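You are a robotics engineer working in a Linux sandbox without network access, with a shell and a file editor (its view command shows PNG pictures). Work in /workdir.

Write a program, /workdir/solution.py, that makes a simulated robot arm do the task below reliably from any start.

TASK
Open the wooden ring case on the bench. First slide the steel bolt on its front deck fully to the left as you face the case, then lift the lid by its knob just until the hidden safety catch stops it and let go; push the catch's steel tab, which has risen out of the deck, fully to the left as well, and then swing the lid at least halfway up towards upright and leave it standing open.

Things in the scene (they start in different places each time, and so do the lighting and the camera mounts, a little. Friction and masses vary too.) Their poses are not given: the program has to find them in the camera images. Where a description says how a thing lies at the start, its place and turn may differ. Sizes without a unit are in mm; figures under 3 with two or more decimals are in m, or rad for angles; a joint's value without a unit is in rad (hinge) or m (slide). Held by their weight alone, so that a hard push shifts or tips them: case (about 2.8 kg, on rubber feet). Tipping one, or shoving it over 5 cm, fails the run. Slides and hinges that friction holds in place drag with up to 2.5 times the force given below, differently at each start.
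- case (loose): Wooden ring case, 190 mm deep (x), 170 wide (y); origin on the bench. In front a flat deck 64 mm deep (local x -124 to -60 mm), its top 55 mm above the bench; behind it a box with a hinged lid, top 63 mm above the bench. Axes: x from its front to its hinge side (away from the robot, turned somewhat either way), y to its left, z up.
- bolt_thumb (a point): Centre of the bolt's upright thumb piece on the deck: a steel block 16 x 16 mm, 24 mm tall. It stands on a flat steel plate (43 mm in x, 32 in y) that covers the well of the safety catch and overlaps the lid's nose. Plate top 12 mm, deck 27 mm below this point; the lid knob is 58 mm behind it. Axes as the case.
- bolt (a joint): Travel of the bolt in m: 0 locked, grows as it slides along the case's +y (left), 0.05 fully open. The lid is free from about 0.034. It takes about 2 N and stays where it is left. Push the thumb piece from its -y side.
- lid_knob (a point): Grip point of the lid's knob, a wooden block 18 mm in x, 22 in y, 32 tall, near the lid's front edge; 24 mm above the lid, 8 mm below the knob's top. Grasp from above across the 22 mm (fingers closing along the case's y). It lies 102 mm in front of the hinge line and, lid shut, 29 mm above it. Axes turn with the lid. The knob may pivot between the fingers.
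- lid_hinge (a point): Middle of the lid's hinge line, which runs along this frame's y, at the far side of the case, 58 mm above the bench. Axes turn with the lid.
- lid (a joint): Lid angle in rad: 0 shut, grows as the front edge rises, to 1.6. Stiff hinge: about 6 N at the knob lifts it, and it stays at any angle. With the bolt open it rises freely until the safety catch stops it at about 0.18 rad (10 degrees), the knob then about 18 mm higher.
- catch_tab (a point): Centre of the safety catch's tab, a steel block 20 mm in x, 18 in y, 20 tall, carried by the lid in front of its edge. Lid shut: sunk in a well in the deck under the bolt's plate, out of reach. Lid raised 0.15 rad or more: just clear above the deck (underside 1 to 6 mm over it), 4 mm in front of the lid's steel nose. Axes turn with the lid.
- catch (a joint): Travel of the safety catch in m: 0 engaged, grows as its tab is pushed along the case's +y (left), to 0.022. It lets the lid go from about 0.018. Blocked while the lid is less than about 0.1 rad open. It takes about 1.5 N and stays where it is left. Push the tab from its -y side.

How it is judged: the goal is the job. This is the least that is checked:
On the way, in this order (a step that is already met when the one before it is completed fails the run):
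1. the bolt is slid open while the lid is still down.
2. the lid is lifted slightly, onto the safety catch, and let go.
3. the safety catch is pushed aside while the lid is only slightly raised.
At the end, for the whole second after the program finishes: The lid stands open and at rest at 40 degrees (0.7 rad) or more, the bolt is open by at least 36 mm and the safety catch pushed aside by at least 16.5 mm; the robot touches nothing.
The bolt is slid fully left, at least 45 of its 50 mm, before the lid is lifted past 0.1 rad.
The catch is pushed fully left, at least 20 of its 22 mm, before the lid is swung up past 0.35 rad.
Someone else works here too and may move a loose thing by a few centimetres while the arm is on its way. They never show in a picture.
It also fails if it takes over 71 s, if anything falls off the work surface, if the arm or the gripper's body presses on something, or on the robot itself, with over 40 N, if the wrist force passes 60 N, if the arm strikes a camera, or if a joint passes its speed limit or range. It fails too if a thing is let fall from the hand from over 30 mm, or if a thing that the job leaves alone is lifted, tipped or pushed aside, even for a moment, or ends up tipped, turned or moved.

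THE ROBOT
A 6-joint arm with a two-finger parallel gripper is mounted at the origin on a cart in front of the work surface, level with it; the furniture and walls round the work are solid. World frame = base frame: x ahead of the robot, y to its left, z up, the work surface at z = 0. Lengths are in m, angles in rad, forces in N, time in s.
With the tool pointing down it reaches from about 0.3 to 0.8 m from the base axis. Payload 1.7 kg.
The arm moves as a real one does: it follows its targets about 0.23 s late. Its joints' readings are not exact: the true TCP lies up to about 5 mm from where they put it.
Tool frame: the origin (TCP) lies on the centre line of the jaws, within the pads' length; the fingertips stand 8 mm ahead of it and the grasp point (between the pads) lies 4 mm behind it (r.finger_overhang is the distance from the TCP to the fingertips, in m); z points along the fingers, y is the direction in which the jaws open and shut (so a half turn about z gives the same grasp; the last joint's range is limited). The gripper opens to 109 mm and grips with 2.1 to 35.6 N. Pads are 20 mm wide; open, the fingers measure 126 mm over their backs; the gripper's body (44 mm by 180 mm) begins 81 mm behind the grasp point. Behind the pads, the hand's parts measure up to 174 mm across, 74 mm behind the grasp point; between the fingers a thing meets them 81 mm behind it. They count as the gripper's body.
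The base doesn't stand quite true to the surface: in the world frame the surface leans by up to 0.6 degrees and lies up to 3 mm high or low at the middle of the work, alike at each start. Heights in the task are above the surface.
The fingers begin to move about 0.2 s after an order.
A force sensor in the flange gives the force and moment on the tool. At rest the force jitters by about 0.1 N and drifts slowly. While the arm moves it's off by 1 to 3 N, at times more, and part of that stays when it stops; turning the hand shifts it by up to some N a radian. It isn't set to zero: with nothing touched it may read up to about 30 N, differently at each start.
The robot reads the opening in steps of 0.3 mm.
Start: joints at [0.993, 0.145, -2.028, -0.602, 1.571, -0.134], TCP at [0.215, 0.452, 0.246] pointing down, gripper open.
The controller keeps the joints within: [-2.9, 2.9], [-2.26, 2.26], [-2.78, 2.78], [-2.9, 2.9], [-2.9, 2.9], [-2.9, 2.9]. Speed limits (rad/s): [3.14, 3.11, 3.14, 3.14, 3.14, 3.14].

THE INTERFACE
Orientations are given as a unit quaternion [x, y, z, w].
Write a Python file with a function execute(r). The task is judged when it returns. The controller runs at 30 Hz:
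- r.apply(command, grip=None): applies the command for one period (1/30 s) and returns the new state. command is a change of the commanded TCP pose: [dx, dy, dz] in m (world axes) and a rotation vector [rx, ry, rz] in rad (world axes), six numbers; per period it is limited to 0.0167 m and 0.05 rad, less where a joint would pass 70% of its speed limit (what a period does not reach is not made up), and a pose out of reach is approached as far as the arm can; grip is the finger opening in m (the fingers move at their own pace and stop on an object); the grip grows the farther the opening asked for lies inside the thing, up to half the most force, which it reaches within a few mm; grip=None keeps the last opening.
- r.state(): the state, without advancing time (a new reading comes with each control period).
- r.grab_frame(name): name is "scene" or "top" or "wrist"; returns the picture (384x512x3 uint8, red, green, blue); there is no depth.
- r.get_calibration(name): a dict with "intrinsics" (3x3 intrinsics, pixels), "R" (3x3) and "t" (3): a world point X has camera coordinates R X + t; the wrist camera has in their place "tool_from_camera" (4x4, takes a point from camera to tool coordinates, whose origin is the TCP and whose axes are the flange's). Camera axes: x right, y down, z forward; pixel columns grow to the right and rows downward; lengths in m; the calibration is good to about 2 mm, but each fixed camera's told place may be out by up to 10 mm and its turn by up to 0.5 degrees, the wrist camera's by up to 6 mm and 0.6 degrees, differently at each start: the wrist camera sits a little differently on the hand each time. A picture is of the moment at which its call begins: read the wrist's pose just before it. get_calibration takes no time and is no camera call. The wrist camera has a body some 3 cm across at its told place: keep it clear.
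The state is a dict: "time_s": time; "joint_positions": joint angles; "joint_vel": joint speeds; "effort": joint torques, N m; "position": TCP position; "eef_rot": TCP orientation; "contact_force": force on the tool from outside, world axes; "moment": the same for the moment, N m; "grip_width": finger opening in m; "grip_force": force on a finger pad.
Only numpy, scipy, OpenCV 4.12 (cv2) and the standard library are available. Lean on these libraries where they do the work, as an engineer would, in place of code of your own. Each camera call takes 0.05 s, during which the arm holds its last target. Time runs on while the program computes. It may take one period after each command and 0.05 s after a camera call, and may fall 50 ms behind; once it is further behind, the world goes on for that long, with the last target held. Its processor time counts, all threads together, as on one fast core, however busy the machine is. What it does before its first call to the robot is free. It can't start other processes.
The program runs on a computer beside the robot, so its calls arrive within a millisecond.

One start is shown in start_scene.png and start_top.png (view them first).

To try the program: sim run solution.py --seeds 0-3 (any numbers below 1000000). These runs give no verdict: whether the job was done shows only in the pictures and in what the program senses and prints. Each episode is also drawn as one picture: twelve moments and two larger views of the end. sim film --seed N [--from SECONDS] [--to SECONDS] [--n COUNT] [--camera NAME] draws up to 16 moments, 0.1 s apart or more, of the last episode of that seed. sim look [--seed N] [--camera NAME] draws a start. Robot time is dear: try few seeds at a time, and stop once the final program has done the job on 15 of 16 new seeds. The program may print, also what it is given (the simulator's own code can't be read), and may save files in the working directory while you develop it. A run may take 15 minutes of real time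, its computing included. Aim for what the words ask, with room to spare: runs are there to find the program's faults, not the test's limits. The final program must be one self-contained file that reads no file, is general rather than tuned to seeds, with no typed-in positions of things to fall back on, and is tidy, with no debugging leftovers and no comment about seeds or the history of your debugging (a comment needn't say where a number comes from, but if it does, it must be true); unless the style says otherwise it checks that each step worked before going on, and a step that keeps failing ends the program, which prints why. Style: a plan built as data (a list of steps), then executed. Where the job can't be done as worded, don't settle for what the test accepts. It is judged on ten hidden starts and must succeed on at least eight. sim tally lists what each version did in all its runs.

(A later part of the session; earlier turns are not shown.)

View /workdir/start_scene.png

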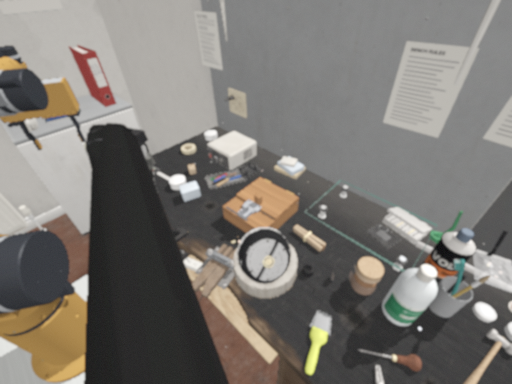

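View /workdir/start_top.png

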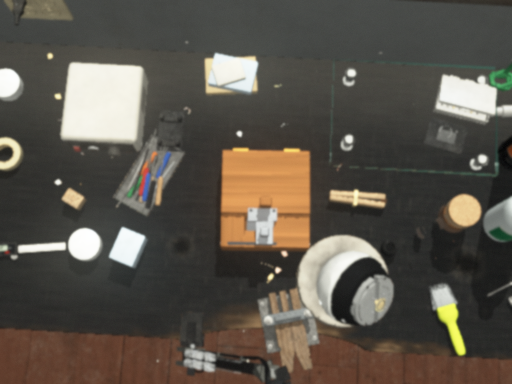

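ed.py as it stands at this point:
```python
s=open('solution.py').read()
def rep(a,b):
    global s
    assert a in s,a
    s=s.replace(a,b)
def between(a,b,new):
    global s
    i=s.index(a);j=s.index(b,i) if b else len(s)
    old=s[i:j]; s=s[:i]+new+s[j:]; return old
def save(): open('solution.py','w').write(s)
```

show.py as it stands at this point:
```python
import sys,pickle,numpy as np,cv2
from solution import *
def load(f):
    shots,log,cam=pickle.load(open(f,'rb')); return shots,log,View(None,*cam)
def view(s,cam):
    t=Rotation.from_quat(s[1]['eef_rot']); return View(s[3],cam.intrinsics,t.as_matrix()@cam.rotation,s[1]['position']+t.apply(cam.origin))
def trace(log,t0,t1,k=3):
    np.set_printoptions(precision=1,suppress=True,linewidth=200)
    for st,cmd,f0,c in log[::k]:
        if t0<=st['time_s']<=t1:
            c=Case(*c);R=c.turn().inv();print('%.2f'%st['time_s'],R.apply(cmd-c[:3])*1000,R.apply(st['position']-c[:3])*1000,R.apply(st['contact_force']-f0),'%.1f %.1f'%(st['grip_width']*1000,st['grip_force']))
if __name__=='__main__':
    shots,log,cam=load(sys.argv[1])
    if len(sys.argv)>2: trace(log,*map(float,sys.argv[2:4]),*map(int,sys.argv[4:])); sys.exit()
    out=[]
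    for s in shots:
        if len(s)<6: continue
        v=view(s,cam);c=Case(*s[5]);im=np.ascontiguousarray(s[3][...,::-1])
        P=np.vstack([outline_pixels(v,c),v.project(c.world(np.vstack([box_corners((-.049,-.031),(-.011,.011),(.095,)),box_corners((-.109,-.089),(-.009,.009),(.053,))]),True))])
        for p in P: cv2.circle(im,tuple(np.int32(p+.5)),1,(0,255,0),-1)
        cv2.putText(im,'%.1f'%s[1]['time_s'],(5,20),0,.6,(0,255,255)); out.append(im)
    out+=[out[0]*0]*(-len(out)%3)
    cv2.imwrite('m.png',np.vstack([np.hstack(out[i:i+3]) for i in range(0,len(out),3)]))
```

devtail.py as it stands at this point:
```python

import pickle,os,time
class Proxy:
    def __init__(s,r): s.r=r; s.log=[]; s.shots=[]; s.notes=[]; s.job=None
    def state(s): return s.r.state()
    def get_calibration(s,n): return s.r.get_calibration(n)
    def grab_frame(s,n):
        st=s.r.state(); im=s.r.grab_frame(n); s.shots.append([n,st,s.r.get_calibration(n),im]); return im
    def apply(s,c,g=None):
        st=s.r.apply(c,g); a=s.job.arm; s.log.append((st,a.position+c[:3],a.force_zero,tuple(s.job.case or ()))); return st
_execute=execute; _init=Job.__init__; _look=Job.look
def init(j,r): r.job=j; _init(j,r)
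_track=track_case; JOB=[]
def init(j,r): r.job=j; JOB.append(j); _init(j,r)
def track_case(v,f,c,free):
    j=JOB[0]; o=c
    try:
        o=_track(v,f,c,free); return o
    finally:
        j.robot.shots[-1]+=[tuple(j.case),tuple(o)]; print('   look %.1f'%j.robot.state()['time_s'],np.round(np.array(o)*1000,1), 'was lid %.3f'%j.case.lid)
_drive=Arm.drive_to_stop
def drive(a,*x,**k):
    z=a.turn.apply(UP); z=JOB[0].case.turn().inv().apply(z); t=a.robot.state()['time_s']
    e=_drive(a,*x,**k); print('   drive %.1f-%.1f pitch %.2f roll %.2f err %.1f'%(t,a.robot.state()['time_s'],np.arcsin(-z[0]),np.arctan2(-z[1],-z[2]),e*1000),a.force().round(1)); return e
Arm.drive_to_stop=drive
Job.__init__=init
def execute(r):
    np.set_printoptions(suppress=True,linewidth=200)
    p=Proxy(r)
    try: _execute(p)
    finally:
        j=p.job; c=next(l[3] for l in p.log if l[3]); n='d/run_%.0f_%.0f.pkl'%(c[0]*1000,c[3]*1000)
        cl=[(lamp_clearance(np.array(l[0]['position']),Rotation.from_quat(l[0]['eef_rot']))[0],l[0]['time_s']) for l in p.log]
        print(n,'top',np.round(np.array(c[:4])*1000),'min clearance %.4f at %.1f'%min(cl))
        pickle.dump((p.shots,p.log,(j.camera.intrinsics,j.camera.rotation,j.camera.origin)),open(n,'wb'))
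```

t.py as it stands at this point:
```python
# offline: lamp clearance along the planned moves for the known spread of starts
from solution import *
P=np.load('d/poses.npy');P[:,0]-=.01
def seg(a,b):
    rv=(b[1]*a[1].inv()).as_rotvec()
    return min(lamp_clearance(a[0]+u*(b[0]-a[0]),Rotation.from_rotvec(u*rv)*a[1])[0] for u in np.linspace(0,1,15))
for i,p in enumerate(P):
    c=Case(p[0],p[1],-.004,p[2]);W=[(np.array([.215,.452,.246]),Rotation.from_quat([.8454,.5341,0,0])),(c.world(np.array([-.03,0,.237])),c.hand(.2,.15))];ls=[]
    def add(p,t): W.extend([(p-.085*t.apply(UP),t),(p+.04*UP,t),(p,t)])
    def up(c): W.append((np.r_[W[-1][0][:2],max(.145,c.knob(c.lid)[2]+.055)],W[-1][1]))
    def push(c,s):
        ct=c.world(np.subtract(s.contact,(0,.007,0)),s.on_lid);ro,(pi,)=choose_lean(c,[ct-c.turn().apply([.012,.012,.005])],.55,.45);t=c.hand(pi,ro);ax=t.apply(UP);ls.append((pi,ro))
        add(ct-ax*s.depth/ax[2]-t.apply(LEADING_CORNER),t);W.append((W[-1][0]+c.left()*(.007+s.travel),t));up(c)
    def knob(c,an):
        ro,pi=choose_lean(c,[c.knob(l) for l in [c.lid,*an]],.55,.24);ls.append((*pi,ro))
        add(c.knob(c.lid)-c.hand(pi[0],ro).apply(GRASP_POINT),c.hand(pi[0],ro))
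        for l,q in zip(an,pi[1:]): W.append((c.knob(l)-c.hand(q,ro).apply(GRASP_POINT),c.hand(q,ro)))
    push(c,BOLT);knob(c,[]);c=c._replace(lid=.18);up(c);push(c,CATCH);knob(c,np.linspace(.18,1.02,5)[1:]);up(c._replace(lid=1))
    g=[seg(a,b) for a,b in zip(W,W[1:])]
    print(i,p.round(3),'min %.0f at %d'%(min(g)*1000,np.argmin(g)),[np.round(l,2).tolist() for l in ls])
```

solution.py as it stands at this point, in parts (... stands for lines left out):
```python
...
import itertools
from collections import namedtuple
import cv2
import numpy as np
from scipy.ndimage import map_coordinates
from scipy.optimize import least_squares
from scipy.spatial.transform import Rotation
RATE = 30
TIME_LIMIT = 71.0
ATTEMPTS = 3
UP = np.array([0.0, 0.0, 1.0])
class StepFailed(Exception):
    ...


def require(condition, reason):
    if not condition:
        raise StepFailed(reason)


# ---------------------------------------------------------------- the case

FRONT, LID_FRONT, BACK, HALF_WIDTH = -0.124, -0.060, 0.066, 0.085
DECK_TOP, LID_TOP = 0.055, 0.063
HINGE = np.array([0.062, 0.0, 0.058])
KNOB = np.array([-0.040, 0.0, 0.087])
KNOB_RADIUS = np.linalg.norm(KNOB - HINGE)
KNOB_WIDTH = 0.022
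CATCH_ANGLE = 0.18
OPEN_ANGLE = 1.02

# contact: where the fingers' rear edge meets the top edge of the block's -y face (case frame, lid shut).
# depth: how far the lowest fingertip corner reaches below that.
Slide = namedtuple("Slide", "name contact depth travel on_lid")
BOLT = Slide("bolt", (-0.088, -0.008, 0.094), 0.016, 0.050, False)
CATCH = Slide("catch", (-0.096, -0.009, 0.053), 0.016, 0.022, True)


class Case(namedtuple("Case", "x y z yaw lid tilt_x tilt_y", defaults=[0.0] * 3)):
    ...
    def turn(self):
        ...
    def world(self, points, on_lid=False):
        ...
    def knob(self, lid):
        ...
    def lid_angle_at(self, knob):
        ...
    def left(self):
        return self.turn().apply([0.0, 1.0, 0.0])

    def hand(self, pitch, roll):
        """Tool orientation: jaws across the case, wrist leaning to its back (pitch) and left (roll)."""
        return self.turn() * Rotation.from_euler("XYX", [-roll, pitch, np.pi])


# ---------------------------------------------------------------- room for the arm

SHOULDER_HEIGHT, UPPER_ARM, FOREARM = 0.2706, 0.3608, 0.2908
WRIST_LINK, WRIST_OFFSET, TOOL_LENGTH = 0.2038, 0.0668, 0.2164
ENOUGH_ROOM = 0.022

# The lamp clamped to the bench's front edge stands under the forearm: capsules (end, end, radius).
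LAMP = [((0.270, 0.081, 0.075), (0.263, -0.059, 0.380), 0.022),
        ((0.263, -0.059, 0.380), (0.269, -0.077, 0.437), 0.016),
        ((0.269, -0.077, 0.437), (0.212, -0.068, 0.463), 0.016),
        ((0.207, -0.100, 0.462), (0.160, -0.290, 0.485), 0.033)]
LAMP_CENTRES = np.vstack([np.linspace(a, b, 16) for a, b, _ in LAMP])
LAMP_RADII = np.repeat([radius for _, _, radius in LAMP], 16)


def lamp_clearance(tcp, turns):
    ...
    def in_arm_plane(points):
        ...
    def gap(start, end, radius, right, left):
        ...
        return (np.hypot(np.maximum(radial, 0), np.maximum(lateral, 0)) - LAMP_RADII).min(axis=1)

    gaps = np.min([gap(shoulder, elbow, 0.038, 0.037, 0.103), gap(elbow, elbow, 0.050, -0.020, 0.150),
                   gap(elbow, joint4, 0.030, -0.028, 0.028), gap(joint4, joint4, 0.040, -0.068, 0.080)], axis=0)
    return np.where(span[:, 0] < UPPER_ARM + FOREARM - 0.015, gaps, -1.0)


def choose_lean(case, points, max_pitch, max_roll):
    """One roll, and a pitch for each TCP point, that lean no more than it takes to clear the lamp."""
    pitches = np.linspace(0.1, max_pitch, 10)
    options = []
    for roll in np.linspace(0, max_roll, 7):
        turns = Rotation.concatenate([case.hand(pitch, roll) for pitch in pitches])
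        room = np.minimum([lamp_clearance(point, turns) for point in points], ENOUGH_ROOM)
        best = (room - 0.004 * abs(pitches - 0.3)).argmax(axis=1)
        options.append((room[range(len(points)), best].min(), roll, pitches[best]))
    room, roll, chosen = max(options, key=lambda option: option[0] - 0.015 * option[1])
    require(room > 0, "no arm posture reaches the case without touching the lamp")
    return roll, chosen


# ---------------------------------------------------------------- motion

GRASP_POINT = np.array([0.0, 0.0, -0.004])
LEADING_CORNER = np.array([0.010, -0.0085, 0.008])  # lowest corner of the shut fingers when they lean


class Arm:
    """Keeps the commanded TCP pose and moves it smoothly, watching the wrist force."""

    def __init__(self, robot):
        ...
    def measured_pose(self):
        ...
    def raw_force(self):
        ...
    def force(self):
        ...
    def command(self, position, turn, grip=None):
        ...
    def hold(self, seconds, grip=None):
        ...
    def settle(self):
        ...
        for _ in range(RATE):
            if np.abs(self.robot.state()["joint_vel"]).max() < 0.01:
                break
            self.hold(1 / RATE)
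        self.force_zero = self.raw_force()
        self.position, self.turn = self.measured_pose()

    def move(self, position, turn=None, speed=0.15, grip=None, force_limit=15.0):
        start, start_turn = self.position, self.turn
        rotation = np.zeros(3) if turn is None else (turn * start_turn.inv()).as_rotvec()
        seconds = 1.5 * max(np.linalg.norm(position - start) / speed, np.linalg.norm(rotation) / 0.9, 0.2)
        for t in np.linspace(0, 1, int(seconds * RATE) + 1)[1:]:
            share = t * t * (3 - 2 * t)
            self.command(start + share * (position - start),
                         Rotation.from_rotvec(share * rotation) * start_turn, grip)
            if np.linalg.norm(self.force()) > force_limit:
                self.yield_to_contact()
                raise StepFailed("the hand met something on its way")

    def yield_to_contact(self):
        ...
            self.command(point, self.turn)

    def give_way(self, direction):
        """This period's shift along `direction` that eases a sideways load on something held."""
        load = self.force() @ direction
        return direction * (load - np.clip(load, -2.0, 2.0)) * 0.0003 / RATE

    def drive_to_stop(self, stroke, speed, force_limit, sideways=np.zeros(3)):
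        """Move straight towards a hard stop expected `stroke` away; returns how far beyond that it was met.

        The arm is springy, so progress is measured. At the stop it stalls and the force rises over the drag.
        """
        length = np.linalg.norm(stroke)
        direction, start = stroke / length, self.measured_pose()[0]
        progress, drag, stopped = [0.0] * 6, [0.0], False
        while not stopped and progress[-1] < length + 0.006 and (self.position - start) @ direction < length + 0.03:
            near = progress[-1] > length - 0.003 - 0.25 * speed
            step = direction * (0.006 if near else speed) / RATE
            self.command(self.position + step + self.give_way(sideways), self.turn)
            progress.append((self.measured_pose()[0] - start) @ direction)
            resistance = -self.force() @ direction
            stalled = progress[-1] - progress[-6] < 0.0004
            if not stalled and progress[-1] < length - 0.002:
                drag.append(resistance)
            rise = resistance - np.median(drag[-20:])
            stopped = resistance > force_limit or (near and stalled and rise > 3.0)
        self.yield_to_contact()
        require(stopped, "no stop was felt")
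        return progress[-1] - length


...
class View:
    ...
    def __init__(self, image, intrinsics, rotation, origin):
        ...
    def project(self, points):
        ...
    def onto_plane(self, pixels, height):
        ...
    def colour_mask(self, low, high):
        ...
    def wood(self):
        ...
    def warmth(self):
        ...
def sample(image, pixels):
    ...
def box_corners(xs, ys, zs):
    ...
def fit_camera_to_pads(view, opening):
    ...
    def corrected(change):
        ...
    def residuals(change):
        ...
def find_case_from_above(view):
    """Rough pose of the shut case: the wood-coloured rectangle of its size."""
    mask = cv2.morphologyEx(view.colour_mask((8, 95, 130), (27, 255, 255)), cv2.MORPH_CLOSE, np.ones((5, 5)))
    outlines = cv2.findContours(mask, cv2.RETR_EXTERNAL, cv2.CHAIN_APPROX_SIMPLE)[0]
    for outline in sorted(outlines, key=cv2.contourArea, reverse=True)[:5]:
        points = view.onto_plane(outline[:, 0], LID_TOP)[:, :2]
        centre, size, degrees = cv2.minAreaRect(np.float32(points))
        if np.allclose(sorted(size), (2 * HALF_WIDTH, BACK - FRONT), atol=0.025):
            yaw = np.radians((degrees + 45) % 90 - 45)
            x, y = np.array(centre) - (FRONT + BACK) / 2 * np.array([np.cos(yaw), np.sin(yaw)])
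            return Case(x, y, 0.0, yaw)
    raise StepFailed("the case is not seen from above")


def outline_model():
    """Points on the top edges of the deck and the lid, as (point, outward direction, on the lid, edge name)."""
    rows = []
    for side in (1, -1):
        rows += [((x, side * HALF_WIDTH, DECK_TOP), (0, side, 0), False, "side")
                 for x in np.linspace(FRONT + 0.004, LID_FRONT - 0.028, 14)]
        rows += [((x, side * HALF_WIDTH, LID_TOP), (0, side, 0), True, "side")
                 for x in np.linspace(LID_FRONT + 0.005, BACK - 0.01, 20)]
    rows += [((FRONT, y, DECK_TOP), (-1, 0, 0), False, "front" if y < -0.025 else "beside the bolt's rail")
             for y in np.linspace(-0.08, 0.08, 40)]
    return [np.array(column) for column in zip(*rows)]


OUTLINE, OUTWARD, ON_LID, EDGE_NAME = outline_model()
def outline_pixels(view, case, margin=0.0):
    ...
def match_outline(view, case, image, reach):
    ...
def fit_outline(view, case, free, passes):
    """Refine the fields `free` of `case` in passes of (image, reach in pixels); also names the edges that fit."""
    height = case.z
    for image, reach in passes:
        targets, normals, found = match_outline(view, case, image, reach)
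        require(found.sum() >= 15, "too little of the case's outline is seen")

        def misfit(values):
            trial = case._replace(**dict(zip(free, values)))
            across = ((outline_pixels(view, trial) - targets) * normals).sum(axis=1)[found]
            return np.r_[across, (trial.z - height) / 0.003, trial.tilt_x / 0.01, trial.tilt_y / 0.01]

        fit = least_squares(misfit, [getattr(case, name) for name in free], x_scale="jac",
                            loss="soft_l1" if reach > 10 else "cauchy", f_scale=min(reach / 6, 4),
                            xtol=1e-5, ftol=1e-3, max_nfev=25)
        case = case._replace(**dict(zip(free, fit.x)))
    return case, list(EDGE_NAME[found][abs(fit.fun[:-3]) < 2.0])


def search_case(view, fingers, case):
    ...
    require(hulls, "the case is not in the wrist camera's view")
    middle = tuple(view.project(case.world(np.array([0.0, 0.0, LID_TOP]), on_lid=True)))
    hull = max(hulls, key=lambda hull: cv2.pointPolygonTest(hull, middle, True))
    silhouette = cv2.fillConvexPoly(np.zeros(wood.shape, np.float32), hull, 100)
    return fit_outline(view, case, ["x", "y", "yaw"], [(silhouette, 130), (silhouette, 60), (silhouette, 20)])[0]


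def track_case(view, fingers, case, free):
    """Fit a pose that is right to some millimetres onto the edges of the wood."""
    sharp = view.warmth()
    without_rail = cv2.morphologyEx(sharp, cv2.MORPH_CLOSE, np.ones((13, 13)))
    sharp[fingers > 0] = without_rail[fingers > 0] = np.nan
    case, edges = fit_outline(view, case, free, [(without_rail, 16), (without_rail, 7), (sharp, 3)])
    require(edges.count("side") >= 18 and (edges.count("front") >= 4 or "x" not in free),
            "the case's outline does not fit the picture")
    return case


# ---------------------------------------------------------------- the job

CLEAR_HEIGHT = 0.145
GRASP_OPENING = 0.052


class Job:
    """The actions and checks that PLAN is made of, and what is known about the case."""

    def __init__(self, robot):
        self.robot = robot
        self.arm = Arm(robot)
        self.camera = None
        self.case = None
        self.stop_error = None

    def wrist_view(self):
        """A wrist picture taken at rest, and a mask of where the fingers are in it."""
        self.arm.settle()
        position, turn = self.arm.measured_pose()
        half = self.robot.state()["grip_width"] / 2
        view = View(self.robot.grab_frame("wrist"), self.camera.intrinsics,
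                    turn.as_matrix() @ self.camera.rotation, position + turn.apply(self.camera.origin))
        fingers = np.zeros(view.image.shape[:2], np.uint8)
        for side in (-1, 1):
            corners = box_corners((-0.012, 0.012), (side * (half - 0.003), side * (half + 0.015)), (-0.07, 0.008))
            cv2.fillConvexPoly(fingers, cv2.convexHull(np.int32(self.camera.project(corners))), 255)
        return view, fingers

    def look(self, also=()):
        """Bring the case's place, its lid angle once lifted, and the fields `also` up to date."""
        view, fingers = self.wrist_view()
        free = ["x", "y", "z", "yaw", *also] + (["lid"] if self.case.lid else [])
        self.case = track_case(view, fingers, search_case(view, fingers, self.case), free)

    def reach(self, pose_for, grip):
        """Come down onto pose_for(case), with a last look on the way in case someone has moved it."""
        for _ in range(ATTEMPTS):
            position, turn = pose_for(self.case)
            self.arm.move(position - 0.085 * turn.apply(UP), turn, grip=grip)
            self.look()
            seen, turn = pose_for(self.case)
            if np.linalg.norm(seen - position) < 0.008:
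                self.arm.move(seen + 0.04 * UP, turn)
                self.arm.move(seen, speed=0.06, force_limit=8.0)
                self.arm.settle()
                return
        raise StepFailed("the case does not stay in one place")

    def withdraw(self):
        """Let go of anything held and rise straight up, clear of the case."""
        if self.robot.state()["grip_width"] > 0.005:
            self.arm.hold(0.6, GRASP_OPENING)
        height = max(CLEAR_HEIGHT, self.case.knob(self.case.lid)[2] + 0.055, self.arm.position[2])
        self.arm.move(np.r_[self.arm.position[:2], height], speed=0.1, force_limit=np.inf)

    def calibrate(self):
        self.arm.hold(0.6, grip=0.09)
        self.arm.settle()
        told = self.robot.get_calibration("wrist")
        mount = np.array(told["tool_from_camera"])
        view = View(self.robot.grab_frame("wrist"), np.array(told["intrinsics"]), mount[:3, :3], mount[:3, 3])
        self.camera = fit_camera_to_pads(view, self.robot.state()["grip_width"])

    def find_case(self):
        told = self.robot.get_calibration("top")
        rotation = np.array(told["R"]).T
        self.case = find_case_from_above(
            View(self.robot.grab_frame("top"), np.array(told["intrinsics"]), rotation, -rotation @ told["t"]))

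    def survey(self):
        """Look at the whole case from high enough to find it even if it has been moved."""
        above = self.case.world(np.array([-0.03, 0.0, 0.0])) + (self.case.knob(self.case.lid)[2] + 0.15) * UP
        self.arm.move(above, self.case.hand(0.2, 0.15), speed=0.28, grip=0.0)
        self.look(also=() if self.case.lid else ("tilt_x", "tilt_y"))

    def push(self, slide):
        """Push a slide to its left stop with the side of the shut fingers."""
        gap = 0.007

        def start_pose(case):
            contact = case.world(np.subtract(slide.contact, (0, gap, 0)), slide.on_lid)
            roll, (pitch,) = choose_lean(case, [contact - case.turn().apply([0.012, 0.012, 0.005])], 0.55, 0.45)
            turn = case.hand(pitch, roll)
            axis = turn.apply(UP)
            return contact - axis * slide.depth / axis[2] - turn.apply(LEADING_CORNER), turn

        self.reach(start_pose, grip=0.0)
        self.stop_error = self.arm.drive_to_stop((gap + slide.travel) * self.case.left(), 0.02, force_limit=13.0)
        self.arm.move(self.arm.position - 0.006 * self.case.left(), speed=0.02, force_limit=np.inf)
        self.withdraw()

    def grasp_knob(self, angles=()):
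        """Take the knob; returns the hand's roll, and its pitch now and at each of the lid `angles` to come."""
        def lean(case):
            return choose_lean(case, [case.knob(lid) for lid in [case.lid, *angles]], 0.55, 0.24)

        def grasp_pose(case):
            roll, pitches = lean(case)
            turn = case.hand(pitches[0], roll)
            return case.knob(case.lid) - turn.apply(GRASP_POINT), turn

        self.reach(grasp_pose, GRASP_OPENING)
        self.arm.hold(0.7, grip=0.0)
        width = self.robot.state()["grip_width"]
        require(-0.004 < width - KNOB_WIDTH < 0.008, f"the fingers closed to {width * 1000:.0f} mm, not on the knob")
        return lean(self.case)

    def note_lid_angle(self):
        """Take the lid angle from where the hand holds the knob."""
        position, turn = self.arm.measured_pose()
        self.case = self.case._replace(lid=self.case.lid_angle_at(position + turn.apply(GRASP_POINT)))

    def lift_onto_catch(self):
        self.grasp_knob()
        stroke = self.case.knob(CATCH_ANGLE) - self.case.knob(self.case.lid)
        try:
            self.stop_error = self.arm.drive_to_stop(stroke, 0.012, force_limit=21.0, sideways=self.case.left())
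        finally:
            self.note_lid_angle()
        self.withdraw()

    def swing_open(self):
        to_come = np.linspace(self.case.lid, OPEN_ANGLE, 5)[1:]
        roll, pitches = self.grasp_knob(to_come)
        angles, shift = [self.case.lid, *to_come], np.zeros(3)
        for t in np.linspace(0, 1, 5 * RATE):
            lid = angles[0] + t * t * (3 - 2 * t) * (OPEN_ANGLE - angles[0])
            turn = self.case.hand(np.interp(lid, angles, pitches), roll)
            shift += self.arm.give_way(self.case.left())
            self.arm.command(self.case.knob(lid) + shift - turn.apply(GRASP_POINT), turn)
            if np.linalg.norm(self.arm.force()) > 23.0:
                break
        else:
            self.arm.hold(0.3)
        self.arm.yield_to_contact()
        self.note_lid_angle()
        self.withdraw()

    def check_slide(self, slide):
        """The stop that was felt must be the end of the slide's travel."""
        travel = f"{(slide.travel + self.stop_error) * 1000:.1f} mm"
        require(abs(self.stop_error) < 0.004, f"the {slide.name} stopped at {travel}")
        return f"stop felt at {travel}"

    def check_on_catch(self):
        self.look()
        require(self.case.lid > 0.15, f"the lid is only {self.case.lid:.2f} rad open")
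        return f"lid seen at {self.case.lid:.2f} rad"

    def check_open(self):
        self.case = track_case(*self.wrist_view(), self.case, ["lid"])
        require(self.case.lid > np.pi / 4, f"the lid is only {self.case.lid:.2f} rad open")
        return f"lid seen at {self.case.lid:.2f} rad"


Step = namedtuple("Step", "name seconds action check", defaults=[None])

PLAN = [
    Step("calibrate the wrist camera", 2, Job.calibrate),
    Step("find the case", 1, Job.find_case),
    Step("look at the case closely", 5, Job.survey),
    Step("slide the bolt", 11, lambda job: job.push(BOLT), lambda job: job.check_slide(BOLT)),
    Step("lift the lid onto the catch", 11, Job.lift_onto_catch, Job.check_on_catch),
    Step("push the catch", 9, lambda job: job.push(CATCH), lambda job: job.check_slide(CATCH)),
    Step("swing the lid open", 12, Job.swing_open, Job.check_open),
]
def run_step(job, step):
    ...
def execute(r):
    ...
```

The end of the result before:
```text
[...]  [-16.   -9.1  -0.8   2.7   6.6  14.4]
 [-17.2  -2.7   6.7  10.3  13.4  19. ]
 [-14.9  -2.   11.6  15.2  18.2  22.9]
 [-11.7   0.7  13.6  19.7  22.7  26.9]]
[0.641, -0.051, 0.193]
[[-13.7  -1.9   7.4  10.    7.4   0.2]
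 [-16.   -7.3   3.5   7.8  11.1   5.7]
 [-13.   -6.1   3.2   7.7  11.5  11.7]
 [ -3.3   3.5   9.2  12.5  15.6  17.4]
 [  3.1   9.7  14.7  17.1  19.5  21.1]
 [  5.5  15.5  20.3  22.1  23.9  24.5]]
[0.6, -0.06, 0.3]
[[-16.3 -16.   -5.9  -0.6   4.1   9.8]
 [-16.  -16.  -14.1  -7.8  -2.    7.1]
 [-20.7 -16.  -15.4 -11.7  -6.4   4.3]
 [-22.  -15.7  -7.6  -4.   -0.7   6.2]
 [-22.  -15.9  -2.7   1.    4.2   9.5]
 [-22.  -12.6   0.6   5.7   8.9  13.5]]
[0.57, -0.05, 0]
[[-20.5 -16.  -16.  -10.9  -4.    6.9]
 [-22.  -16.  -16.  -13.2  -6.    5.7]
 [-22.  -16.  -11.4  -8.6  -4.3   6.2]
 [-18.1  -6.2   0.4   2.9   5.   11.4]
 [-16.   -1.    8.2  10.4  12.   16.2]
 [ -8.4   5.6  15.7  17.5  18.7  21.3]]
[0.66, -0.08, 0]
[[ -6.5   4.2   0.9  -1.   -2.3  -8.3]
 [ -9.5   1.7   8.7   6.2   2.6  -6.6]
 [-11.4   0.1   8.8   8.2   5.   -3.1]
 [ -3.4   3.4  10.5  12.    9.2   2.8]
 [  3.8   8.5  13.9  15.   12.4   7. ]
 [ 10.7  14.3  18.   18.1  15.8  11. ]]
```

```bash
cd /workdir; python3 - <<'E'
from ed import *
rep("OPEN_ANGLE = 1.02","OPEN_ANGLE = 1.1  # aimed at; the lid ends lower because the knob creeps between the pads as it pivots")
rep("0.015 * option[1]","0.005 * option[1]")
rep("pitches = np.linspace(0.1, max_pitch, 10)","pitches = np.linspace(0.1, MAX_PITCH, 11)")
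rep("points, max_pitch, max_roll","points, max_roll")
rep("ENOUGH_ROOM = 0.022\n","ENOUGH_ROOM = 0.022\nMAX_PITCH = 0.6  # more would bring the fingers onto the lid's nose\nMAX_PUSH_ROLL = 0.52  # more would bring the gripper's body onto the lid's corner\nMAX_GRASP_ROLL = 0.24\n")
rep("0.005])], 0.55, 0.45)","0.005])], MAX_PUSH_ROLL)")
rep("*angles]], 0.55, 0.24)","*angles]], MAX_GRASP_ROLL)")
rep("GRASP_POINT = np.array([0.0, 0.0, -0.004])","GRASP_POINT = np.array([0.0, 0.0, -0.006])  # a little up the pads, which leaves the knob room to creep")
between("    def drive_to_stop","# ------------",'''    def drive_to_stop(self, stroke, speed, creep, force_limit, sideways=np.zeros(3)):
        """Move straight towards a hard stop expected `stroke` away; returns how far beyond that it was met.

        The arm is springy, so progress is measured. At the stop it stalls and the force rises over the drag.
        """
        length = np.linalg.norm(stroke)
        direction, start = stroke / length, self.measured_pose()[0]
        progress, drag, stopped = [0.0] * 6, [], False
        while not stopped:
            commanded = (self.position - start) @ direction
            if progress[-1] > length + 0.006 or commanded > length + 0.025:
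                break
            step = direction * (creep if commanded > length - 0.002 else speed) / RATE
            self.command(self.position + step + self.give_way(sideways), self.turn)
            progress.append((self.measured_pose()[0] - start) @ direction)
            resistance = -self.force() @ direction
            stalled = (progress[-1] - progress[-6]) * RATE / 5 < 0.4 * creep
            if not stalled and progress[-1] < length - 0.002:
                drag.append(resistance)
            near = progress[-1] > length - 0.005 and len(drag) > 8
            stopped = resistance > force_limit or (near and resistance > np.median(drag[-20:]) + (3 if stalled else 5))
        self.yield_to_contact()
        require(stopped, "no stop was felt")
        return progress[-1] - length


''')
rep('''        self.stop_error = self.arm.drive_to_stop((gap + slide.travel) * self.case.left(), 0.02, force_limit=13.0)
''','''        stroke = (gap + slide.travel) * self.case.left()
        self.stop_error = self.arm.drive_to_stop(stroke, speed=0.02, creep=0.005, force_limit=13.0)
''')
rep("self.stop_error = self.arm.drive_to_stop(stroke, 0.012, force_limit=21.0, sideways","self.arm.drive_to_stop(stroke, speed=0.01, creep=0.003, force_limit=19.0, sideways")
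rep('''    def lift_onto_catch(self):
''','''    def lift_onto_catch(self):
        if self.case.lid > ON_CATCH:
            return
''')
rep('''    def swing_open(self):
''','''    def swing_open(self):
        if self.case.lid > OPEN_ENOUGH:
            return
''')
rep("CATCH_ANGLE = 0.18\n","CATCH_ANGLE = 0.18\nON_CATCH = 0.155\nOPEN_ENOUGH = np.pi / 4 + 0.05\n")
between("    def check_on_catch","Step = ",'''    def check_lid(self, least):
        self.look()
        require(self.case.lid > least, f"the lid is only {self.case.lid:.2f} rad open")
        return f"lid seen at {self.case.lid:.2f} rad"


''')
rep("Job.check_on_catch","lambda job: job.check_lid(ON_CATCH)");rep("Job.check_open","lambda job: job.check_lid(OPEN_ENOUGH)")
between("    def look(","    def reach",'''    def look(self, also=()):
        """Bring the case's place, its lid angle once lifted, and the fields `also` up to date."""
        view, fingers = self.wrist_view()
        if self.case.lid > HIDES_DECK:
            self.case = track_case(view, fingers, self.case, ["lid"], reach=40)
        else:
            free = ["x", "y", "z", "yaw", *also] + (["lid"] if self.case.lid else [])
            self.case = track_case(view, fingers, search_case(view, fingers, self.case), free, reach=16)

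''')
rep("GRASP_OPENING = 0.052\n","GRASP_OPENING = 0.052\nHIDES_DECK = 0.45  # lid angle beyond which the wrist camera sees too little of the deck to place the case\n")
rep("def track_case(view, fingers, case, free):","def track_case(view, fingers, case, free, reach):")
rep('"""Fit a pose that is right to some millimetres onto the edges of the wood."""','"""Fit a pose whose outline is right to within `reach` pixels onto the edges of the wood."""')
rep("[(without_rail, 16), (without_rail, 7), (sharp, 3)])","[(without_rail, reach), (without_rail, 10), (without_rail, 6), (sharp, 3)])")
rep("    case, edges = fit_outline(view, case, free, [(without_rail, reach), (without_rail, 10), (without_rail, 6), (sharp, 3)])","    passes = [(without_rail, reach), (without_rail, 10), (without_rail, 6), (sharp, 3)]\n    case, edges = fit_outline(view, case, free, passes)")
rep('False, "side")','False, "deck side")');rep('True, "side")','True, "lid side")')
rep('edges.count("side") >= 18','edges.count("lid side") >= 8')
rep("grip=None, force_limit=15.0","grip=None, force_limit=22.0")
save()
t=open('devtail.py').read().replace("def track_case(v,f,c,free):","def track_case(v,f,c,free,reach):").replace("_track(v,f,c,free)","_track(v,f,c,free,reach)")
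open('devtail.py','w').write(t)
E
sed -i 's/,\.55,\.45)/,MAX_PUSH_ROLL)/; s/,\.55,\.24)/,MAX_GRASP_ROLL)/; s/1\.02/1.1/' t.py; cp t.py plan_check.py; python3 plan_check.py | sort -k7 -n -t' ' | awk -F'min' '{print $2, $1}' | sort -n | head -8;  cat solution.py devtail.py > dev.py; sim run dev.py --seeds 29; sim run dev.py --seeds 22; sim run dev.py --seeds 15
```

```text
 17 at 12 [[0.6, 0.52], [0.5, 0.12], [0.6, 0.52], [0.45, 0.35, 0.3, 0.3, 0.3, 0.04]] 29 [ 0.614 -0.033  0.352] 
 18 at 12 [[0.6, 0.52], [0.45, 0.24], [0.6, 0.52], [0.4, 0.3, 0.3, 0.3, 0.3, 0.24]] 22 [ 0.641 -0.051  0.193] 
 18 at 15 [[0.6, 0.35], [0.55, 0.12], [0.35, 0.43], [0.55, 0.45, 0.35, 0.3, 0.3, 0.0]] 7 [ 0.576 -0.009 -0.273] 
 18 at 8 [[0.5, 0.43], [0.3, 0.24], [0.4, 0.52], [0.3, 0.3, 0.25, 0.2, 0.1, 0.24]] 3 [ 0.65  -0.043 -0.053] 
 19 at 8 [[0.5, 0.52], [0.35, 0.24], [0.55, 0.52], [0.3, 0.3, 0.3, 0.3, 0.3, 0.24]] 1 [ 0.652 -0.043  0.145] 
 20 at 17 [[0.5, 0.43], [0.5, 0.24], [0.3, 0.52], [0.5, 0.4, 0.3, 0.3, 0.3, 0.12]] 15 [ 0.579 -0.026 -0.353] 
 20 at 17 [[0.55, 0.26], [0.35, 0.16], [0.55, 0.35], [0.3, 0.3, 0.3, 0.25, 0.15, 0.12]] 16 [ 0.636 -0.021 -0.026] 
 20 at 17 [[0.55, 0.43], [0.45, 0.24], [0.4, 0.52], [0.45, 0.35, 0.3, 0.3, 0.25, 0.12]] 27 [ 0.594 -0.031 -0.186] 
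seed 29: stopped at 1.07 s: the program stopped with an error, or used up its computing time (1.07 s)
  peaks (forces smoothed over 0.04 s; joint_speed as a share of its limit): {'wrist_N': 0.07, 'joint_speed': 0.0}
  printed:
    Traceback (most recent call last):
      File "/workdir/dev.py", line 618, in execute
        j=p.job; c=next(l[3] for l in p.log if l[3]); n='d/run_%.0f_%.0f.pkl'%(c[0]*1000,c[3]*1000)
                   ~~~~^^^^^^^^^^^^^^^^^^^^^^^^^^^^^
    StopIteration
    done: calibrate the wrist camera
    could not find the case: the case is not seen from above
    could not find the case: the case is not seen from above
    could not find the case: the case is not seen from above
    stopped: unable to find the case
seed 29 drawn, picture: /workdir/pics/film_7_29.png
1 run
seed 22: ran (40.21 s, 0.17 s of it while the program computed)
  peaks (forces smoothed over 0.04 s; joint_speed as a share of its limit): {'wrist_N': 14.68, 'joint_speed': 0.25}
  printed:
    done: calibrate the wrist camera
    done: find the case
       look 4.9 [642.4 -49.   -5.5 200.9   0.    7.1  13.3] was lid 0.000
    done: look at the case closely
       look 6.4 [642.5 -49.1  -5.2 203.    0.    7.1  13.3] was lid 0.000
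       drive 8.3-11.7 pitch 0.60 roll 0.52 err -0.4 [ 2.7 -8.6 -1.7]
    done: slide the bolt (stop felt at 49.6 mm)
       look 14.4 [642.  -49.1  -4.8 200.4   0.    7.1  13.3] was lid 0.000
       drive 16.9-20.6 pitch 0.40 roll 0.24 err 0.6 [ -5.   -2.7 -14.3]
       look 22.6 [642.1 -48.9  -5.8 203.6 181.4   7.1  13.3] was lid 0.194
    done: lift the lid onto the catch (lid seen at 0.18 rad)
       look 23.8 [642.5 -49.2  -5.2 201.4 175.3   7.1  13.3] was lid 0.181
       drive 25.8-27.6 pitch 0.60 roll 0.52 err -1.4 [ 1.4 -9.1 -3.5]
    done: push the catch (stop felt at 20.6 mm)
       look 30.8 [651.  -47.6  -5.2 195.8 175.3   7.1  13.3] was lid 0.175
    could not swing the lid open: the case's outline does not fit the picture
       look 33.0 [642.4 -49.1  -5.5 201.3 177.1   7.1  13.3] was lid 0.175
       look 34.3 [651.  -47.6  -5.5 192.1 177.1   7.1  13.3] was lid 0.177
    could not swing the lid open: the case's outline does not fit the picture
       look 36.4 [642.3 -49.1  -5.6 201.3 176.3   7.1  13.3] was lid 0.177
       look 37.8 [651.4 -47.5  -5.6 191.8 176.3   7.1  13.3] was lid 0.176
    could not swing the lid open: the case's outline does not fit the picture
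    stopped: unable to swing the lid open
    d/run_643_194.pkl top [643. -55.   0. 194.] min clearance 0.0183 at 16.7
seed 22 drawn, picture: /workdir/pics/film_8_22.png
1 run
seed 15: ran (52.61 s, 0.21 s of it while the program computed)
  peaks (forces smoothed over 0.04 s; joint_speed as a share of its limit): {'wrist_N': 21.14, 'joint_speed': 0.4}
  printed:
    done: calibrate the wrist camera
    done: find the case
       look 4.5 [ 577.1  -23.3   -5.7 -352.6    0.    10.9   24.5] was lid 0.000
    done: look at the case closely
       look 5.9 [ 577.7  -24.8   -5.7 -357.2    0.    10.9   24.5] was lid 0.000
       drive 7.8-11.2 pitch 0.50 roll 0.43 err -0.5 [-5.3 -9.   0.7]
    done: slide the bolt (stop felt at 49.5 mm)
       look 14.0 [ 577.1  -23.5   -4.5 -353.1    0.    10.9   24.5] was lid 0.000
       drive 16.5-20.8 pitch 0.50 roll 0.24 err 1.1 [ -4.   -0.6 -18.1]
       look 22.8 [ 577.4  -23.8   -5.4 -351.9  177.2   10.9   24.5] was lid 0.211
    done: lift the lid onto the catch (lid seen at 0.18 rad)
       look 23.9 [ 597.2  -18.    14.5 -352.1  137.    10.9   24.5] was lid 0.177
       look 25.2 [ 577.7  -24.3   -5.3 -352.6  177.8   10.9   24.5] was lid 0.137
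       look 26.4 [ 597.1  -18.2   14.2 -352.   138.2   10.9   24.5] was lid 0.178
    could not push the catch: the case does not stay in one place
       look 27.9 [ 576.6  -23.    -5.9 -351.3  179.5   10.9   24.5] was lid 0.138
       look 29.9 [ 596.2  -18.4   13.6 -352.4  139.2   10.9   24.5] was lid 0.179
       look 31.0 [ 577.7  -24.3   -5.3 -352.7  177.    10.9   24.5] was lid 0.139
       look 32.2 [ 596.2  -18.5   13.2 -352.2  139.1   10.9   24.5] was lid 0.177
    could not push the catch: the case does not stay in one place
       look 33.8 [ 576.7  -23.    -5.9 -351.4  182.8   10.9   24.5] was lid 0.139
       look 35.7 [ 577.8  -24.6   -5.4 -353.3  176.5   10.9   24.5] was lid 0.183
       drive 37.6-39.5 pitch 0.30 roll 0.52 err -1.6 [-5.3 -8.2  1.1]
    done: push the catch (stop felt at 20.4 mm)
       look 42.8 [ 586.8  -27.6   -5.4 -380.2  176.5   10.9   24.5] was lid 0.176
    could not swing the lid open: the case's outline does not fit the picture
       look 45.0 [ 577.1  -23.3   -6.  -352.4  180.    10.9   24.5] was lid 0.176
       look 46.5 [ 586.4  -27.3   -6.  -379.2  180.    10.9   24.5] was lid 0.180
    could not swing the lid open: the case's outline does not fit the picture
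       look 48.7 [ 577.1  -23.4   -6.  -352.5  177.3   10.9   24.5] was lid 0.180
       look 50.2 [ 586.7  -27.4   -6.  -378.1  177.3   10.9   24.5] was lid 0.177
    could not swing the lid open: the case's outline does not fit the picture
    stopped: unable to swing the lid open
    d/run_581_-346.pkl top [ 581.  -22.    0. -346.] min clearance 0.0206 at 43.8
seed 15 drawn, picture: /workdir/pics/film_9_15.png
1 run
```

```bash
cd /workdir; python3 show.py d/run_643_194.pkl; cp m.png m1.png; python3 show.py d/run_581_-346.pkl; python3 - <<'E'
import cv2,numpy as np
a=cv2.imread('m1.png');b=cv2.imread('m.png')
t=cv2.imread('tops/29.png');h=cv2.cvtColor(t,cv2.COLOR_BGR2HSV);m=cv2.morphologyEx(cv2.inRange(h,(8,95,130),(27,255,255)),cv2.MORPH_CLOSE,np.ones((5,5)))
cv2.imwrite('m.png',np.vstack([a[:768],b[:768][384:],np.hstack([b[1536:1920,:512],t,cv2.cvtColor(m,cv2.COLOR_GRAY2BGR)])]))
E
```

View /workdir/m.png

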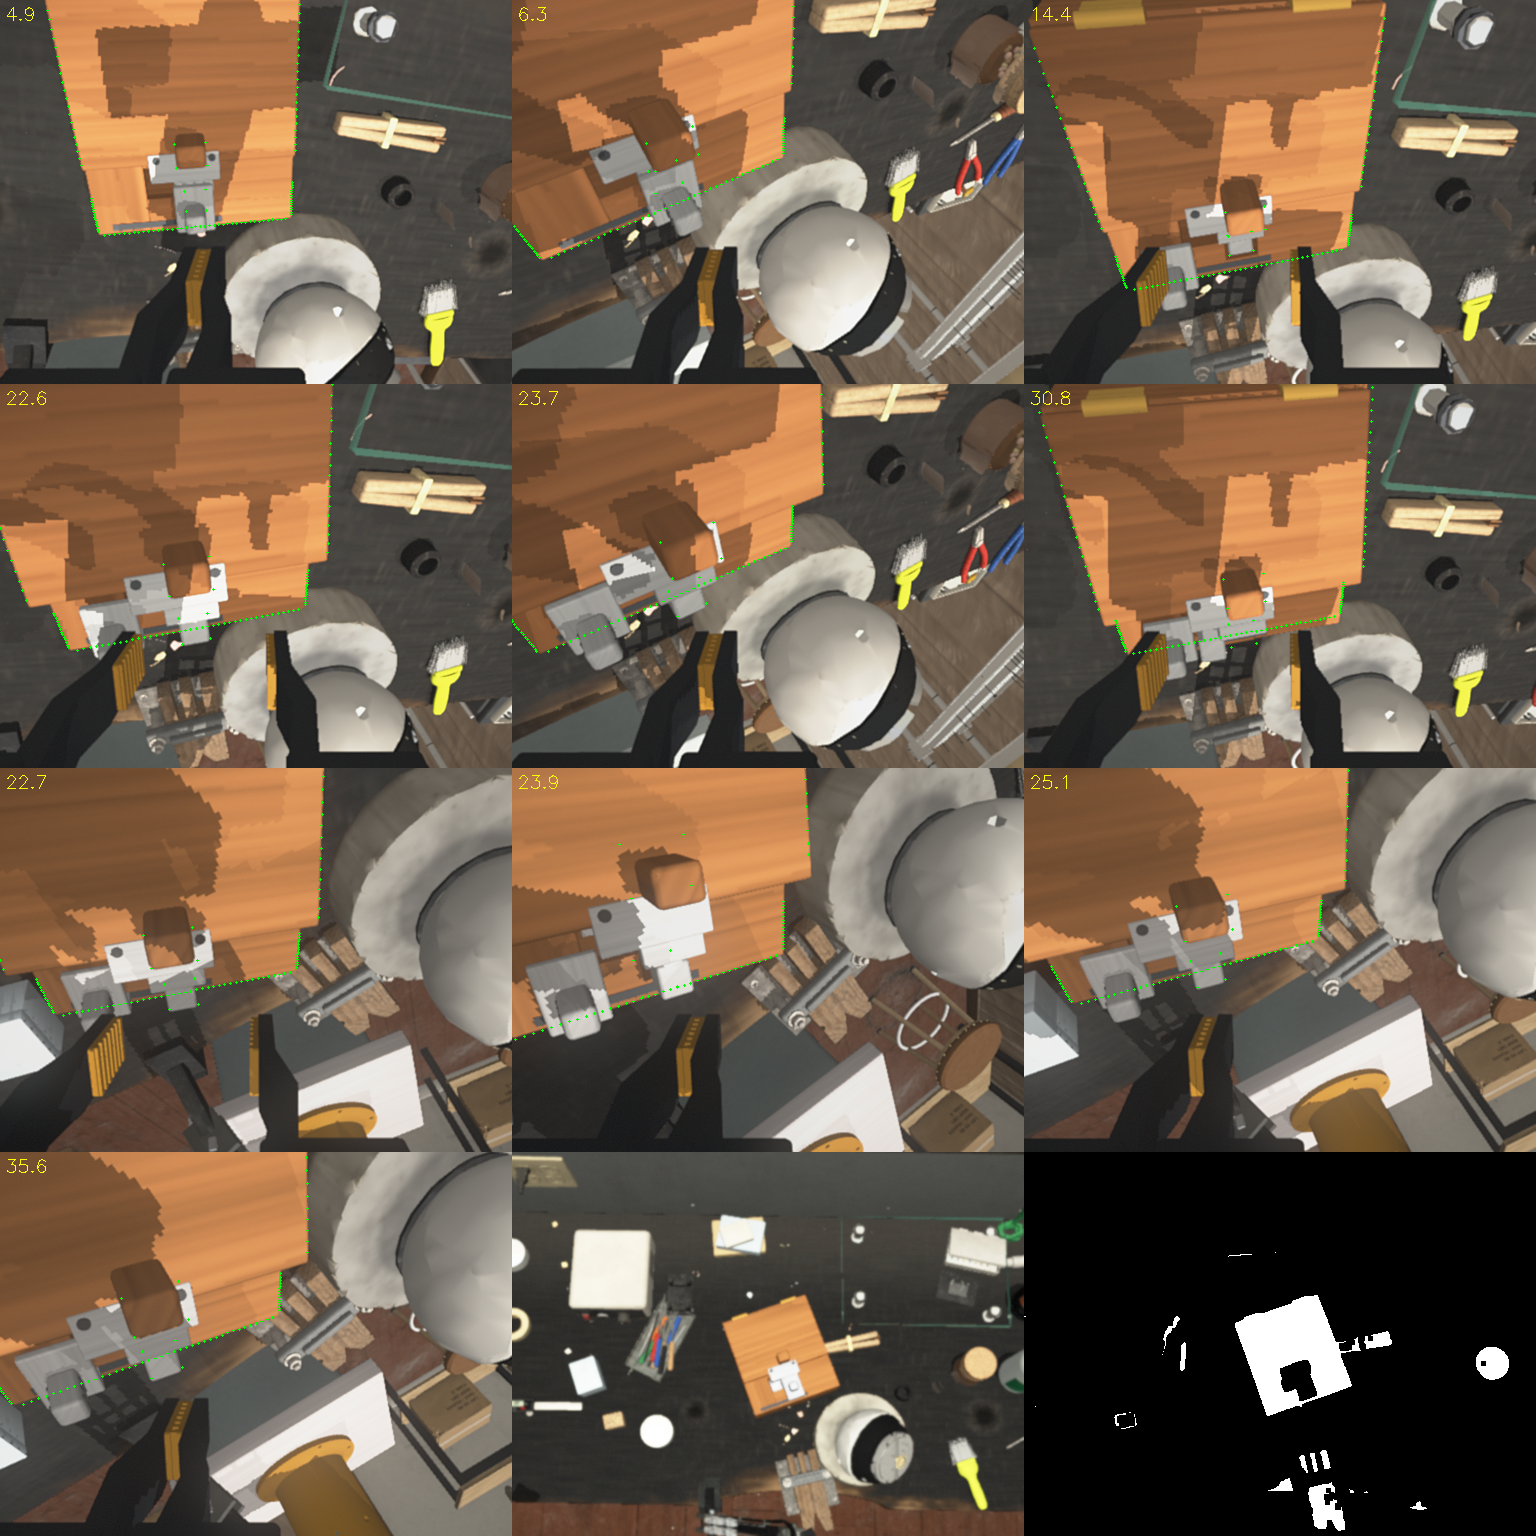

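```bash
cd /workdir; python3 - <<'E'
from ed import *
between("    def look(","    def reach",'''    def look(self):
        """Bring the case's place and, once it is lifted, its lid angle up to date."""
        view, fingers = self.wrist_view()
        if self.case.lid > HIDES_DECK:
            self.case = track_case(view, fingers, self.case, ["lid"], reach=40)
            return
        free = ["x", "y", "yaw"] + (["lid"] if self.case.lid else [])
        try:
            self.case = track_case(view, fingers, self.case, free)
        except StepFailed:
            self.case = track_case(view, fingers, search_case(view, fingers, self.case), free)

''')
rep("case, free, reach):","case, free, reach=16):")
rep('''        self.look(also=() if self.case.lid else ("tilt_x", "tilt_y"))
''','''        if self.case.lid:
            self.look()
        else:
            view, fingers = self.wrist_view()
            free = ["x", "y", "z", "yaw", "tilt_x", "tilt_y"]
            self.case = track_case(view, fingers, search_case(view, fingers, self.case), free)
''')
rep("    height = case.z\n","")
rep("(trial.z - height) / 0.003, ","");rep("fit.fun[:-3]","fit.fun[:-2]")
rep('''    mask = cv2.morphologyEx(view.colour_mask((8, 95, 130), (27, 255, 255)), cv2.MORPH_CLOSE, np.ones((5, 5)))
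''','''    mask = cv2.morphologyEx(view.colour_mask((8, 100, 110), (27, 255, 255)), cv2.MORPH_CLOSE, np.ones((3, 3)))
    mask = cv2.morphologyEx(mask, cv2.MORPH_OPEN, cv2.getStructuringElement(cv2.MORPH_ELLIPSE, (23, 23)))
''')
rep("atol=0.025","atol=0.03")
save()
t=open('devtail.py').read().replace("free,reach):","free,reach=16):").replace("c=next(l[3] for l in p.log if l[3])","c=next((l[3] for l in p.log if l[3]),[0]*4)")
open('devtail.py','w').write(t)
E
cat > vt.py <<'E'
from show import *
import glob
np.set_printoptions(precision=1,suppress=True,linewidth=200)
c=pickle.load(open('d/p0.pkl','rb'))['top'][0];P=np.load('d/poses.npy');e=[]
for s in range(40):
    k=find_case_from_above(View(cv2.imread(f'tops/{s}.png')[...,::-1].copy(),c['intrinsics'],c['R'].T,-c['R'].T@c['t']));e.append(np.array([k.x,k.y,k.yaw])-P[s])
print('top',np.abs(e).max(0)*1000)
class F:
    def __init__(s,x): s.x=x
    def state(s): return s.x[1]
    def grab_frame(s,n): return s.x[3]
rng=np.random.default_rng(0)
for f in sys.argv[1:]:
  shots,log,cam=load(f);shots=[x for x in shots if len(x)>5];ref=Case(*shots[0][5]);print(f,np.array(ref)*1000)
  for x in shots:
    lid=x[4][4]
    if lid>.45: continue
    j=Job(F(x));j.arm.settle=lambda:0;j.camera=cam;j.case=ref._replace(lid=.2 if lid else 0)
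    try: j.look();r=j.case
    except StepFailed as e: print(x[1]['time_s'],e);continue
    n=[0,0,0];bad=[]
    for k in range(12):
        a=rng.uniform(0,6.3);d=rng.uniform(.005,.04);j.case=r._replace(x=r.x+d*np.cos(a),y=r.y+d*np.sin(a),yaw=r.yaw+rng.normal()*d*2)
        try:
            j.look();er=np.linalg.norm(j.case.knob(j.case.lid)-r.knob(r.lid));n[int(er>.0025)]+=1
            if er>.0025: bad.append(round(er*1000))
        except StepFailed: n[2]+=1
    print('  %.1f'%x[1]['time_s'],(np.array(r)-ref)[[0,1,3,4]]*1000,'ok/wrong/refused',n,bad)
E
python3 vt.py d/run_638_174.pkl d/run_643_194.pkl d/run_581_-346.pkl
```

```text
top [ 27.2  40.4 112.4]
d/run_638_174.pkl [644.   11.2  -5.5 176.8   0.   10.   23.7]
  4.6 [0.  0.  0.2 0. ] ok/wrong/refused [12, 0, 0] []
  6.0 [0. 0. 4. 0.] ok/wrong/refused [12, 0, 0] []
  14.1 [-0.7  0.2  1.6  0. ] ok/wrong/refused [12, 0, 0] []
  20.9 [ -0.7   0.8   1.9 175.6] ok/wrong/refused [12, 0, 0] []
  22.0 [ -0.4   0.7   5.6 169.7] ok/wrong/refused [12, 0, 0] []
  29.1 [ -1.1   0.9   2.3 175.8] ok/wrong/refused [11, 0, 1] []
d/run_643_194.pkl [642.4 -49.   -5.5 200.9   0.    7.1  13.3]
  4.9 [ 0.  -0.   0.1  0. ] ok/wrong/refused [12, 0, 0] []
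  6.3 [-0.  -0.2  0.7  0. ] ok/wrong/refused [12, 0, 0] []
  14.4 [-0.1  0.  -0.   0. ] ok/wrong/refused [11, 0, 1] []
  22.6 [ -0.1   0.3   3.8 178.4] ok/wrong/refused [12, 0, 0] []
  23.7 [ -0.   -0.1   0.7 180.7] ok/wrong/refused [12, 0, 0] []
  30.8 [ -0.9  -0.1   0.6 177.4] ok/wrong/refused [7, 0, 5] []
  32.9 [ -0.1  -0.    0.4 177.2] ok/wrong/refused [12, 0, 0] []
  34.2 [ -1.   -0.1   0.8 177.9] ok/wrong/refused [9, 1, 2] [8]
  36.4 [ -0.1  -0.    0.5 175.1] ok/wrong/refused [12, 0, 0] []
  37.8 [ -0.9  -0.1   0.6 177.3] ok/wrong/refused [11, 0, 1] []
d/run_581_-346.pkl [ 577.1  -23.3   -5.7 -352.6    0.    10.9   24.5]
  4.5 [ 0.  -0.   0.2  0. ] ok/wrong/refused [12, 0, 0] []
  5.9 [ 0.7 -1.5 -4.7  0. ] ok/wrong/refused [12, 0, 0] []
  13.9 [ 1.3 -0.7 -1.   0. ] ok/wrong/refused [6, 0, 6] []
  22.7 [  0.2  -0.5  -0.5 179.6] ok/wrong/refused [11, 1, 0] [3]
  23.9 [  1.3  -2.2  -7.2 172.5] ok/wrong/refused [12, 0, 0] []
  25.1 [  0.4  -1.3  -3.5 176.6] ok/wrong/refused [11, 1, 0] [3]
  26.3 [  1.3  -2.2  -7.2 172.8] ok/wrong/refused [12, 0, 0] []
  27.9 [ -0.4   0.3   1.3 177.6] ok/wrong/refused [12, 0, 0] []
  29.8 [  1.3  -2.3  -7.4 172.6] ok/wrong/refused [12, 0, 0] []
  31.0 [  0.4  -1.3  -3.3 176.2] ok/wrong/refused [11, 1, 0] [6]
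  32.2 [  1.3  -2.2  -7.4 172.9] ok/wrong/refused [12, 0, 0] []
  33.8 [ -0.3   0.3   1.2 180.8] ok/wrong/refused [12, 0, 0] []
  35.6 [  0.6  -1.3  -2.2 179.1] ok/wrong/refused [11, 0, 1] []
42.7833 the case's outline does not fit the picture
  45.0 [  0.1  -0.    0.4 176.2] ok/wrong/refused [12, 0, 0] []
46.45 the case's outline does not fit the picture
  48.6 [  0.2  -0.1   0.3 174.3] ok/wrong/refused [12, 0, 0] []
50.15 the case's outline does not fit the picture
```

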